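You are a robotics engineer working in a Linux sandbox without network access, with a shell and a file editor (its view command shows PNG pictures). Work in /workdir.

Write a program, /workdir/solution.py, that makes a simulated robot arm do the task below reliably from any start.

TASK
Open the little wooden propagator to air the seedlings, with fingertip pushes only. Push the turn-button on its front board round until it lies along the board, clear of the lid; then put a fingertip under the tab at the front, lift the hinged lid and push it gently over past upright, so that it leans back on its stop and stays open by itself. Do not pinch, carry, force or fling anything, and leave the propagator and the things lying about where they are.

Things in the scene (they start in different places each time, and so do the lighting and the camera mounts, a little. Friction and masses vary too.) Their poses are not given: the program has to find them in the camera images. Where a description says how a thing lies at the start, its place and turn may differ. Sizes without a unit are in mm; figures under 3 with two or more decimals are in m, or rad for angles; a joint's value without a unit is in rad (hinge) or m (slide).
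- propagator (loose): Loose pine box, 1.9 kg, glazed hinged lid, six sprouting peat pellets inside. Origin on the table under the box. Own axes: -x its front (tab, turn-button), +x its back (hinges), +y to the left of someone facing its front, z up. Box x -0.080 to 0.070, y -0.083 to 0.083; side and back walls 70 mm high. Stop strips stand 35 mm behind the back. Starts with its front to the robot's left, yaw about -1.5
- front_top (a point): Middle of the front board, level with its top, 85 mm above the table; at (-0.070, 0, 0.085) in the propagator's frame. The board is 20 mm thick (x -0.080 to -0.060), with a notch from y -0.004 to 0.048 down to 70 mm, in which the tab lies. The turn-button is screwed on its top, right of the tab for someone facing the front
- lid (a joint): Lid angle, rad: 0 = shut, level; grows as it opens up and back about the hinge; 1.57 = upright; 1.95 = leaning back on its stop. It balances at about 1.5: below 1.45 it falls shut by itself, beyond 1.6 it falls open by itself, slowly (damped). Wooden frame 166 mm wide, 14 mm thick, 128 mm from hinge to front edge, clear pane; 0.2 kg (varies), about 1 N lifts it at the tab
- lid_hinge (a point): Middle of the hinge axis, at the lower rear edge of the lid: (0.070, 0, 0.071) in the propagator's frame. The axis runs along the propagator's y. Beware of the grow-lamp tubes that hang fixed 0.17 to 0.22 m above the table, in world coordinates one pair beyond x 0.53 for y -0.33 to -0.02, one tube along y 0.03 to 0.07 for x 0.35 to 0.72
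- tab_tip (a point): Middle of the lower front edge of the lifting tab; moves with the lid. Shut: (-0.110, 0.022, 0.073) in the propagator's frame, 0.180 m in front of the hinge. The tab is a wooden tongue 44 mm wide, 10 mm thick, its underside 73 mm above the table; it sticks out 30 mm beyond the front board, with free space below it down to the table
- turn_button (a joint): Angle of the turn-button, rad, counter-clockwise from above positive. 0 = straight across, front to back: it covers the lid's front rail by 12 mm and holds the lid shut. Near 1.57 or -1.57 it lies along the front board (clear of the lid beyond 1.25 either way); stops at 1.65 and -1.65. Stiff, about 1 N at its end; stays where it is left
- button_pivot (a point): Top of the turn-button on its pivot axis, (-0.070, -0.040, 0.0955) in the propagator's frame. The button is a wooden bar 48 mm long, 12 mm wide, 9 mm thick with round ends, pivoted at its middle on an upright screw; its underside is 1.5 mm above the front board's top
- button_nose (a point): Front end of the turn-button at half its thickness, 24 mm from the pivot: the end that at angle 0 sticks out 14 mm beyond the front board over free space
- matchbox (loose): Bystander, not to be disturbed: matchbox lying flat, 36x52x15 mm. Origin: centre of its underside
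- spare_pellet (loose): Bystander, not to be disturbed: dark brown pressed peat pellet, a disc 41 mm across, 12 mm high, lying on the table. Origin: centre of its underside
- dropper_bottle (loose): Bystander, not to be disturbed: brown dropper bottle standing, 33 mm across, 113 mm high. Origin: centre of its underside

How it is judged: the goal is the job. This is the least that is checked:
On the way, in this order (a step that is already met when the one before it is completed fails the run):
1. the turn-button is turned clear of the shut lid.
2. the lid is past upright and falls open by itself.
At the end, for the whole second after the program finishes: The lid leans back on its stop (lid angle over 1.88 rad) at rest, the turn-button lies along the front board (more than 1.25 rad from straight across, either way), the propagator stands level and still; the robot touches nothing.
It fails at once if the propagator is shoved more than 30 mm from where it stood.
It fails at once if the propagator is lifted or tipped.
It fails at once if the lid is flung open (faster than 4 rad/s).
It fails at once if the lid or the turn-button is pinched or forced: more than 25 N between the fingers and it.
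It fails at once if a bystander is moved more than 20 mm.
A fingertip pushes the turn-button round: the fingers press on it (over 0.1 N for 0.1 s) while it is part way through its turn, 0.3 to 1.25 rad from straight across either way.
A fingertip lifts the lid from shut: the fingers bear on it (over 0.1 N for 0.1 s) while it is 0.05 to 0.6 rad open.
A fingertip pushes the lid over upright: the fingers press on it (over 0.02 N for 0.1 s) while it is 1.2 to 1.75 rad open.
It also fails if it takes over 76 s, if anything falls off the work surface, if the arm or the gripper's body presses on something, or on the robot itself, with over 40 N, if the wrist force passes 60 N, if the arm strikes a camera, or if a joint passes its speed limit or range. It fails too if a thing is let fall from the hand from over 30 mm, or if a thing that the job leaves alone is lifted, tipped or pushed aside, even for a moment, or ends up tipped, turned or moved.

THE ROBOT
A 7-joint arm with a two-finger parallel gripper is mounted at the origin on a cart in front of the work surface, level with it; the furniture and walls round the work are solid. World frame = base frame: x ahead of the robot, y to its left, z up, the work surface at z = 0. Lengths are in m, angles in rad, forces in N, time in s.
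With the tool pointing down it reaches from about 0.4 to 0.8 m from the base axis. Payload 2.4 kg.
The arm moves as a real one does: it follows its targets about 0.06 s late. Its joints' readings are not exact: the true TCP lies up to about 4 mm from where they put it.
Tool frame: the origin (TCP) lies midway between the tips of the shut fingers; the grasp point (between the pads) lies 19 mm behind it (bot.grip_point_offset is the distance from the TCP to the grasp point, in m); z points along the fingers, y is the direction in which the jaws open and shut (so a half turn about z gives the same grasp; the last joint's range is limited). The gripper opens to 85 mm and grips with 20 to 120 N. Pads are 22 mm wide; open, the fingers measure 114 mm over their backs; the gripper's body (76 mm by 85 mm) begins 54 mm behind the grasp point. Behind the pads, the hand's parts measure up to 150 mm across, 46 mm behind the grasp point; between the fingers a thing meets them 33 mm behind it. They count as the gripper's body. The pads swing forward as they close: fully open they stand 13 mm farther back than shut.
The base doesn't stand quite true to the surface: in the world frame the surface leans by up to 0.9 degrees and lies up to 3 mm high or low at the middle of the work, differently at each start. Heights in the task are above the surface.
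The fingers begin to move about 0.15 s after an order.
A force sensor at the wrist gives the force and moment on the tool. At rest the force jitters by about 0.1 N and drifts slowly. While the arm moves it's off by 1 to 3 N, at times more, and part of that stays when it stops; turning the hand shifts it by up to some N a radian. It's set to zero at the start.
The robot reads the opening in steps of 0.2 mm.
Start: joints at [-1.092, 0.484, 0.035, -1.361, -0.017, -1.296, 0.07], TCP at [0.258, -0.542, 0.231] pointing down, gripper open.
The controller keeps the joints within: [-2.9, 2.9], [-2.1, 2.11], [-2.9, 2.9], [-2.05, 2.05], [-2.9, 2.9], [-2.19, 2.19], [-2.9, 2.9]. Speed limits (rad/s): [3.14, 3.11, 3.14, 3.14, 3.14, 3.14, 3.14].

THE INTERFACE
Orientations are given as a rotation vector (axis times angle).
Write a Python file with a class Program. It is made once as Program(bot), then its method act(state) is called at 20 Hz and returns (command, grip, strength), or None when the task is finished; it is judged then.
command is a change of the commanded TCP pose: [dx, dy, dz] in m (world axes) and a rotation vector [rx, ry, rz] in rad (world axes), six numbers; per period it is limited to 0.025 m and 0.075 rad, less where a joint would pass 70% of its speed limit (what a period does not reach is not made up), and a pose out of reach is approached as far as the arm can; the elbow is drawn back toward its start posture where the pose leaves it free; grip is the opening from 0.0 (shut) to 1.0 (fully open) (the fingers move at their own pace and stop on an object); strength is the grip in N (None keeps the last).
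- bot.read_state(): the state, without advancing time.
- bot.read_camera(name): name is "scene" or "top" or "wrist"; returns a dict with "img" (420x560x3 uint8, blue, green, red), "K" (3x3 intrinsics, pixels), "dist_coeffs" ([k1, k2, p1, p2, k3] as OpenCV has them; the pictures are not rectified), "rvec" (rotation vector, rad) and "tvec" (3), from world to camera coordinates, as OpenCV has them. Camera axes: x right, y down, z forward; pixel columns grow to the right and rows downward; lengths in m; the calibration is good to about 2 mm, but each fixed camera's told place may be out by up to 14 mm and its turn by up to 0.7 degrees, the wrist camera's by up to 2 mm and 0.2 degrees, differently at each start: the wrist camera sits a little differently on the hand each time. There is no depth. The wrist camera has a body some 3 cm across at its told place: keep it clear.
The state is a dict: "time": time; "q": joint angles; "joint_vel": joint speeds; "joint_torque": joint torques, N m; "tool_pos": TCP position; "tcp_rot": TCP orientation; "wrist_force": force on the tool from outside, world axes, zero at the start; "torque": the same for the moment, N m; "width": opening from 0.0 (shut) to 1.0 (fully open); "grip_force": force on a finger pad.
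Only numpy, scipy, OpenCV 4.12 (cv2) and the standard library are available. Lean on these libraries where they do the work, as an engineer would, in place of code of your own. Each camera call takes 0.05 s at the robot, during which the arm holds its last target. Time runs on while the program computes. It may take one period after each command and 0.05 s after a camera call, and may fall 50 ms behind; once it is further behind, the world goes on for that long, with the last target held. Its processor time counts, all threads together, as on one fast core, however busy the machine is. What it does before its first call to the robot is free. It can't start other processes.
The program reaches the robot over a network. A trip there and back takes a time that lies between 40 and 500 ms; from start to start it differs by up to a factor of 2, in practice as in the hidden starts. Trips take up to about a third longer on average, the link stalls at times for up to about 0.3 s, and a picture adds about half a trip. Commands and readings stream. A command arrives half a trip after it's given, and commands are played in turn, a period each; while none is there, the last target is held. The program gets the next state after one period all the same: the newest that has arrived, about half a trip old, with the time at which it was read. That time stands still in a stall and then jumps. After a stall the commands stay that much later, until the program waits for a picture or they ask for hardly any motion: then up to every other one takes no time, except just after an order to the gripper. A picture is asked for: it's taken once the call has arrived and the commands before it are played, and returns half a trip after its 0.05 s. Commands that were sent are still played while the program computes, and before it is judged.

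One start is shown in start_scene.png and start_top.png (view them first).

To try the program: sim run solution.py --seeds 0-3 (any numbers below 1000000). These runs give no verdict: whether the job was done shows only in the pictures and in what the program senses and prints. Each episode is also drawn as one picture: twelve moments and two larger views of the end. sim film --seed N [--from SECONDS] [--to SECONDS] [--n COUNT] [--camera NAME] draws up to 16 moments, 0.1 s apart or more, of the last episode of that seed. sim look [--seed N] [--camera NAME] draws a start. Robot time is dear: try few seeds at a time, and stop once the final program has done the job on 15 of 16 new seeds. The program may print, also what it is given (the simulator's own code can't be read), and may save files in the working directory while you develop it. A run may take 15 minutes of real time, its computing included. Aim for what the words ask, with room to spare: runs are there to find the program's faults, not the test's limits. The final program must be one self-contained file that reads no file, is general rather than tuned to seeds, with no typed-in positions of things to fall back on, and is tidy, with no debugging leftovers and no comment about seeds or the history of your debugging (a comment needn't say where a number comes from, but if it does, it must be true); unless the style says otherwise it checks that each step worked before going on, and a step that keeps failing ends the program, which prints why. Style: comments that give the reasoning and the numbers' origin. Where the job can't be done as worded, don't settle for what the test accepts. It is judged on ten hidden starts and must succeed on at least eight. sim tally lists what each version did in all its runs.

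View /workdir/start_scene.png

View /workdir/start_top.png

```bash
cd /workdir; ls -la; sim --help; sim run --help; sim look --help; sim film --help; nproc; python3 -V
```

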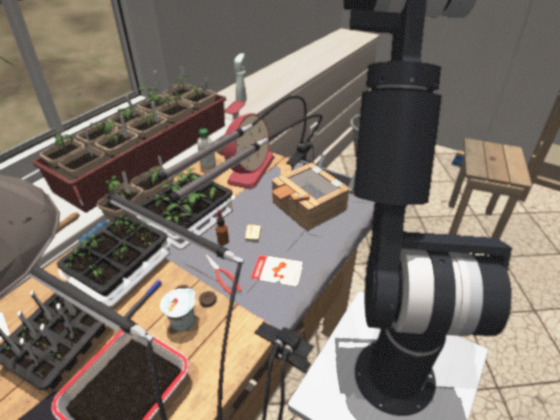

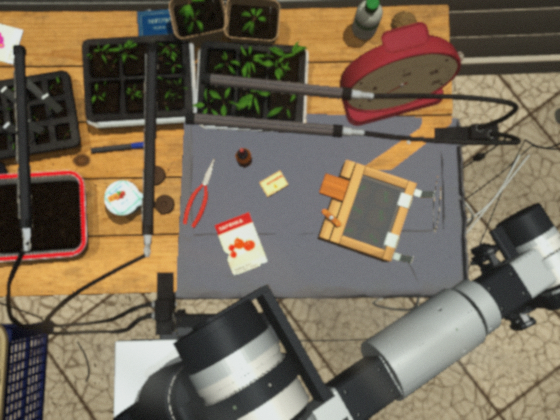

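```text
total 780
drwxr-xr-x  3 agent agent   4096 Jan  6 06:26 .
drwxr-xr-x 23 root  root    4096 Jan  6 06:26 ..
drwxr-xr-x  2 agent agent   4096 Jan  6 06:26 pics
-rw-r--r--  1 agent agent 389282 Jan  1  1970 start_scene.png
-rw-r--r--  1 agent agent 390958 Jan  1  1970 start_top.png
usage: sim [-h] {run,look,film,tally} ...

positional arguments:
  {run,look,film,tally}

options:
  -h, --help            show this help message and exit
usage: sim run [-h] [--seeds SEEDS] [--film] program

positional arguments:
  program

options:
  -h, --help     show this help message and exit
  --seeds SEEDS
  --film
usage: sim look [-h] [--seed SEED] [--camera CAMERA]

options:
  -h, --help       show this help message and exit
  --seed SEED
  --camera CAMERA
usage: sim film [-h] [--seed SEED] [--from START] [--to STOP] [--n N]
                [--camera CAMERA]

options:
  -h, --help       show this help message and exit
  --seed SEED
  --from START
  --to STOP
  --n N
  --camera CAMERA
4
Python 3.13.15
```

```bash
cd /workdir; for s in 1 2 3 4 5 6; do sim look --seed $s --camera top; done; sim look --seed 1 --camera wrist; sim look --seed 1; ls -la pics; sim tally
```

```text
picture: /workdir/pics/look_1.png
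picture: /workdir/pics/look_2.png
picture: /workdir/pics/look_3.png
picture: /workdir/pics/look_4.png
picture: /workdir/pics/look_5.png
picture: /workdir/pics/look_6.png
picture: /workdir/pics/look_7.png
picture: /workdir/pics/look_8.png
total 3012
drwxr-xr-x 2 agent agent   4096 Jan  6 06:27 .
drwxr-xr-x 3 agent agent   4096 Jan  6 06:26 ..
-rw-r--r-- 1 agent agent 391652 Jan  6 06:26 look_1.png
-rw-r--r-- 1 agent agent 395299 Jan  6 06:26 look_2.png
-rw-r--r-- 1 agent agent 394127 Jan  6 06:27 look_3.png
-rw-r--r-- 1 agent agent 393102 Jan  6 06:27 look_4.png
-rw-r--r-- 1 agent agent 394886 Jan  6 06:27 look_5.png
-rw-r--r-- 1 agent agent 387974 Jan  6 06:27 look_6.png
-rw-r--r-- 1 agent agent 318423 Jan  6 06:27 look_7.png
-rw-r--r-- 1 agent agent 385710 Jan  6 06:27 look_8.png
no runs yet
```

```bash
cd /workdir; python3 -c "
import cv2,numpy as np
I=[cv2.imread(f'pics/look_{i}.png') for i in range(1,9)]
print([i.shape for i in I])
cv2.imwrite('m.png',np.vstack([np.hstack(I[:3]),np.hstack(I[3:6]),np.hstack(I[6:8]+[I[0]*0])]))
cv2.imwrite('z.png',cv2.resize(cv2.imread('start_top.png')[120:300,280:500],None,fx=5,fy=5,interpolation=cv2.INTER_CUBIC))
"
```

View /workdir/m.png

View /workdir/z.png

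```text
[(420, 560, 3), (420, 560, 3), (420, 560, 3), (420, 560, 3), (420, 560, 3), (420, 560, 3), (420, 560, 3), (420, 560, 3)]
```

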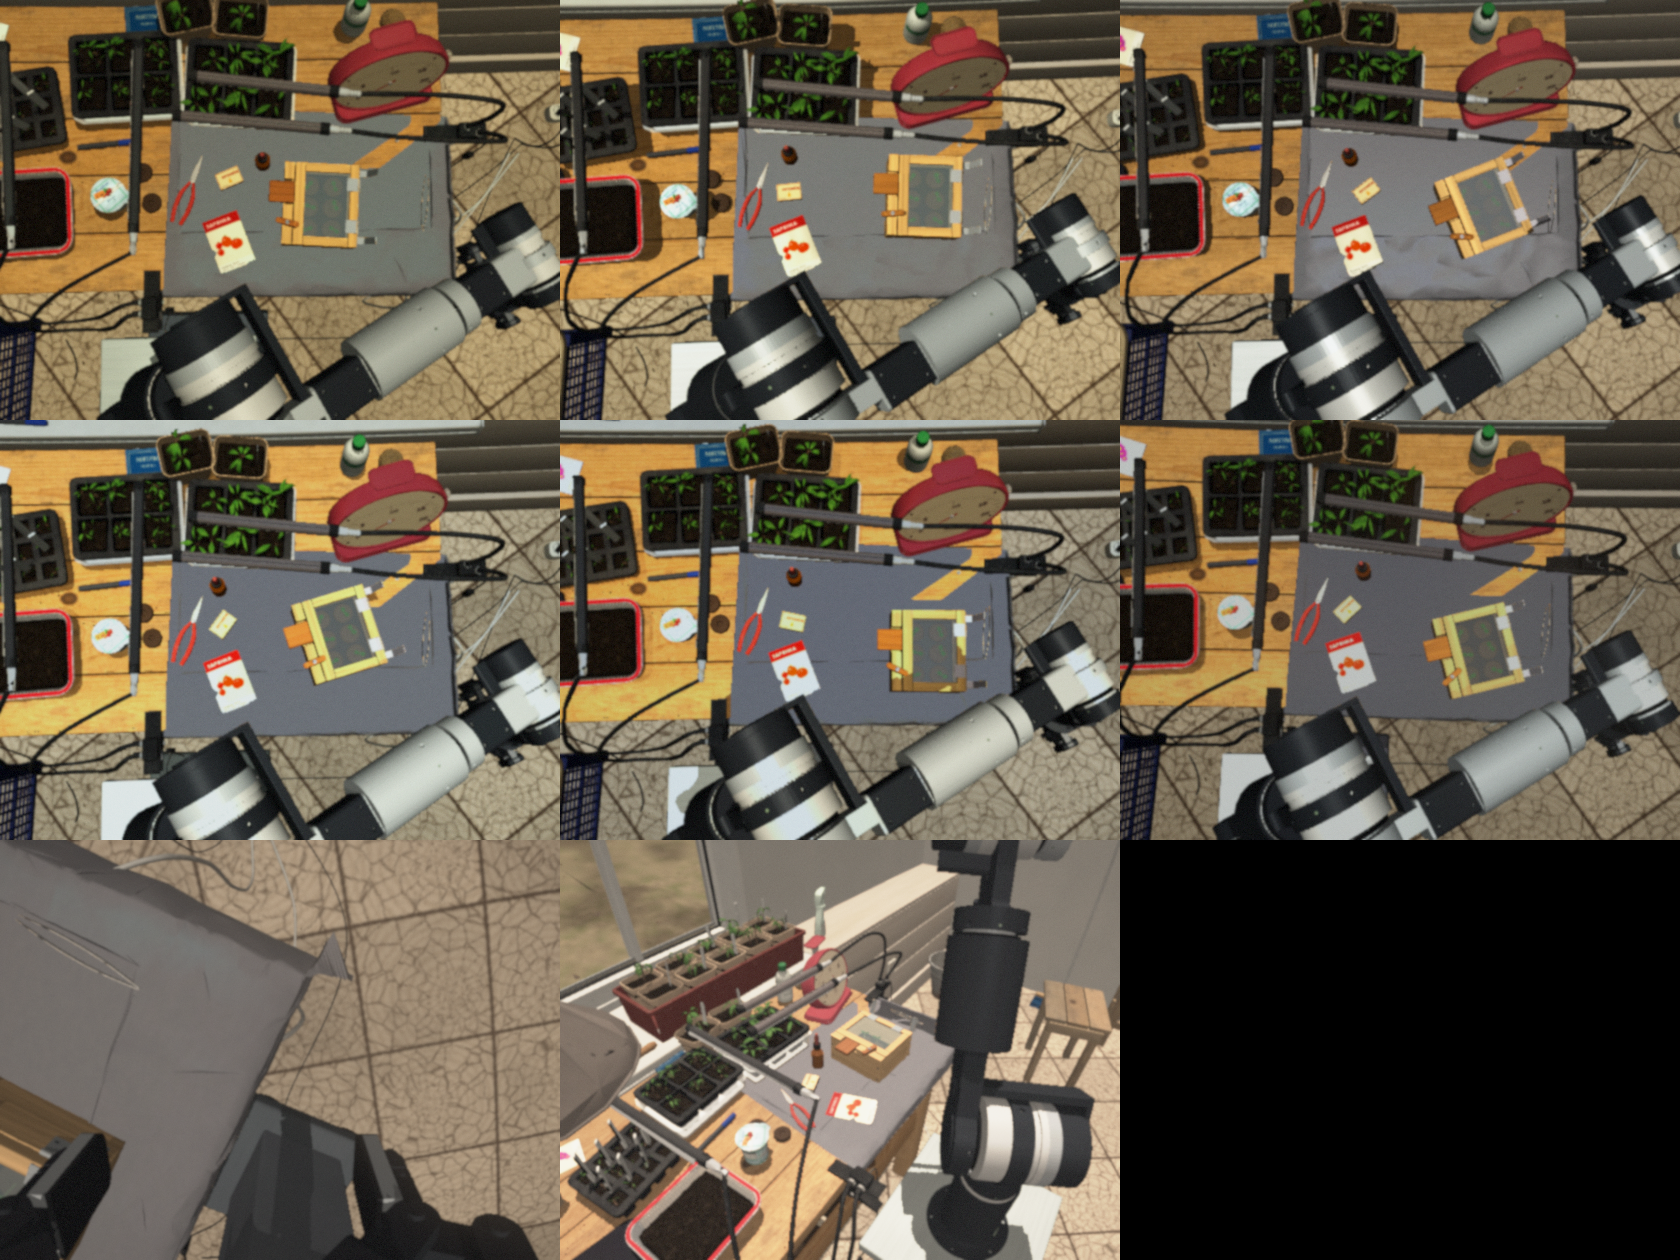

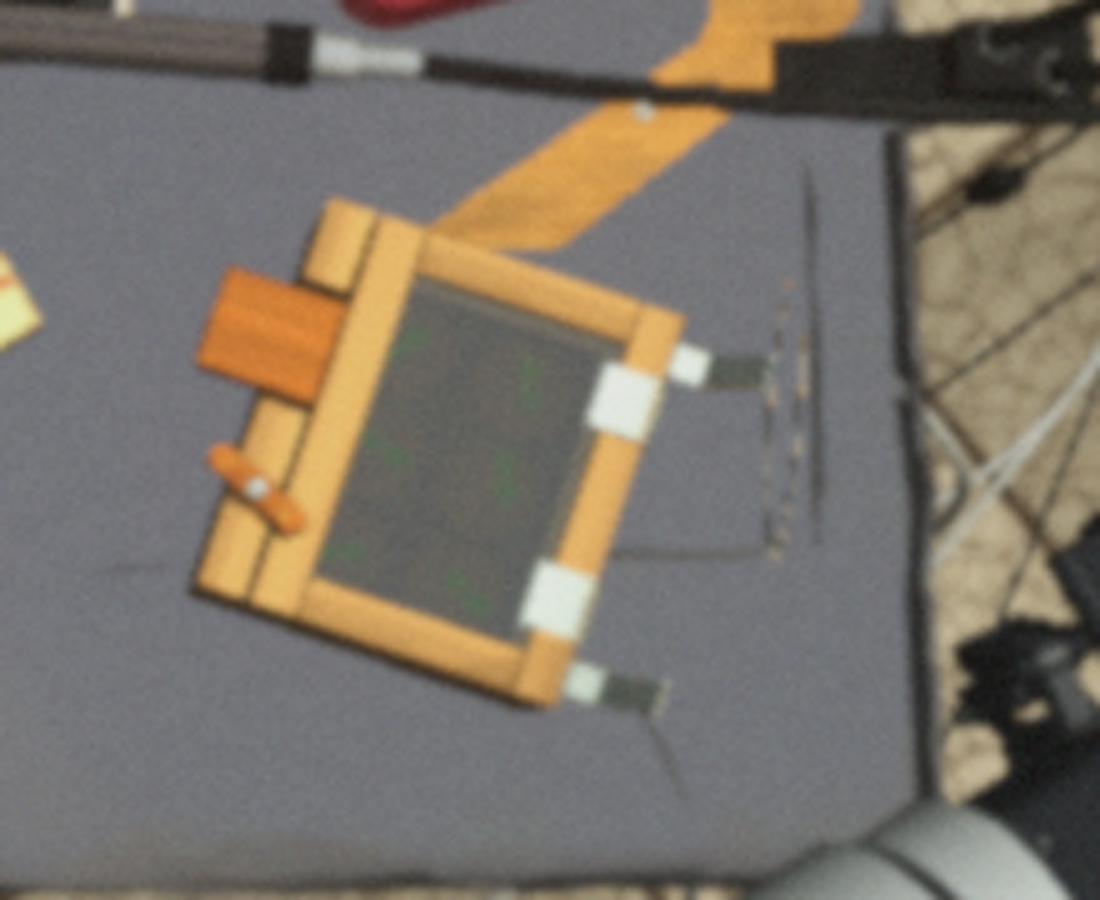

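```bash
cd /workdir; mkdir -p dev; cat > dev/probe0.py <<'E'
import numpy as np, pickle, cv2
from scipy.spatial.transform import Rotation as R
np.set_printoptions(precision=4,suppress=True)
class Program:
    def __init__(s,bot):
        s.bot=bot
        print([a for a in dir(bot) if not a.startswith('_')], bot.grip_point_offset)
    def act(s,st):
        print(st)
        print(R.from_rotvec(st['tcp_rot']).as_matrix())
        d={}
        for n in ('top','scene','wrist'):
            c=s.bot.read_camera(n); d[n]=c
            Rm=R.from_rotvec(c['rvec']).as_matrix()
            print(n,c['K'],c['dist_coeffs'],'pos',-Rm.T@c['tvec'],'\n',Rm.T, s.bot.read_state()['time'])
        Rt=R.from_rotvec(st['tcp_rot']).as_matrix()
        print('cam in tool',Rt.T@(-Rm.T@c['tvec']-st['tool_pos']),Rt.T@Rm.T)
        pickle.dump((st,d),open('dev/p0.pkl','wb'))
        return None
E
sim run dev/probe0.py --seeds 1; ls . dev pics
```

```text
seed 1: ran (2.27 s)
  peaks (forces smoothed over 0.04 s; joint_speed as a share of its limit): {'wrist_N': 0.02, 'joint_speed': 0.0}
  printed:
    ['MotionError', 'grip_point_offset', 'read_camera', 'read_state'] 0.0187
    {'time': 0.0, 'q': array([-1.0923,  0.4845,  0.0354, -1.3611, -0.017 , -1.2965,  0.0701]), 'joint_vel': array([-0.0011, -0.0002,  0.0015,  0.0011,  0.0008,  0.0012,  0.0005]), 'joint_torque': array([  0.3678, -38.9017,  -1.3198,  16.6834,  -0.5891,   0.0188,
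             0.0083]), 'tool_pos': array([ 0.2582, -0.5415,  0.2312]), 'tcp_rot': array([-2.6566,  1.6765,  0.0002]), 'wrist_force': array([0., 0., 0.]), 'torque': array([ 0.0045, -0.0102,  0.003 ]), 'grip_force': 0.0, 'width': 0.9990632318501171}
    [[ 0.4304 -0.9027 -0.    ]
     [-0.9027 -0.4304  0.0002]
     [-0.0002 -0.0001 -1.    ]]
    top [[655.7293   0.     278.7231]
     [  0.     655.7293 208.5472]
     [  0.       0.       1.    ]] [0.0943 0.     0.     0.     0.    ] pos [ 0.2846 -0.1914  1.3827] 
     [[-0.0189 -0.9962  0.0852]
     [-0.9998  0.0188 -0.0022]
     [ 0.0006 -0.0852 -0.9964]] 0.2333
    scene [[391.1098   0.     279.4163]
     [  0.     391.1098 211.464 ]
     [  0.       0.       1.    ]] [-0.0796  0.      0.      0.      0.    ] pos [0.0115 0.424  0.736 ] 
     [[-0.8101 -0.3909  0.437 ]
     [-0.5863  0.5356 -0.6078]
     [ 0.0035 -0.7485 -0.6631]] 0.5333
    wrist [[432.82     0.     285.7363]
     [  0.     432.82   209.9432]
     [  0.       0.       1.    ]] [-0.0946  0.      0.      0.      0.    ] pos [ 0.2756 -0.6225  0.374 ] 
     [[-0.9029 -0.4081 -0.1346]
     [-0.4298  0.858   0.2814]
     [ 0.0006  0.312  -0.9501]] 0.875
    cam in tool [ 0.0805  0.0191 -0.1428] [[-0.0007 -0.9502 -0.3118]
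     [ 1.     -0.0008  0.0005]
     [-0.0007 -0.3118  0.9502]]
1 run
.:
dev
m.png
pics
start_scene.png
start_top.png
z.png

dev:
p0.pkl
probe0.py

pics:
look_1.png
look_2.png
look_3.png
look_4.png
look_5.png
look_6.png
look_7.png
look_8.png
```

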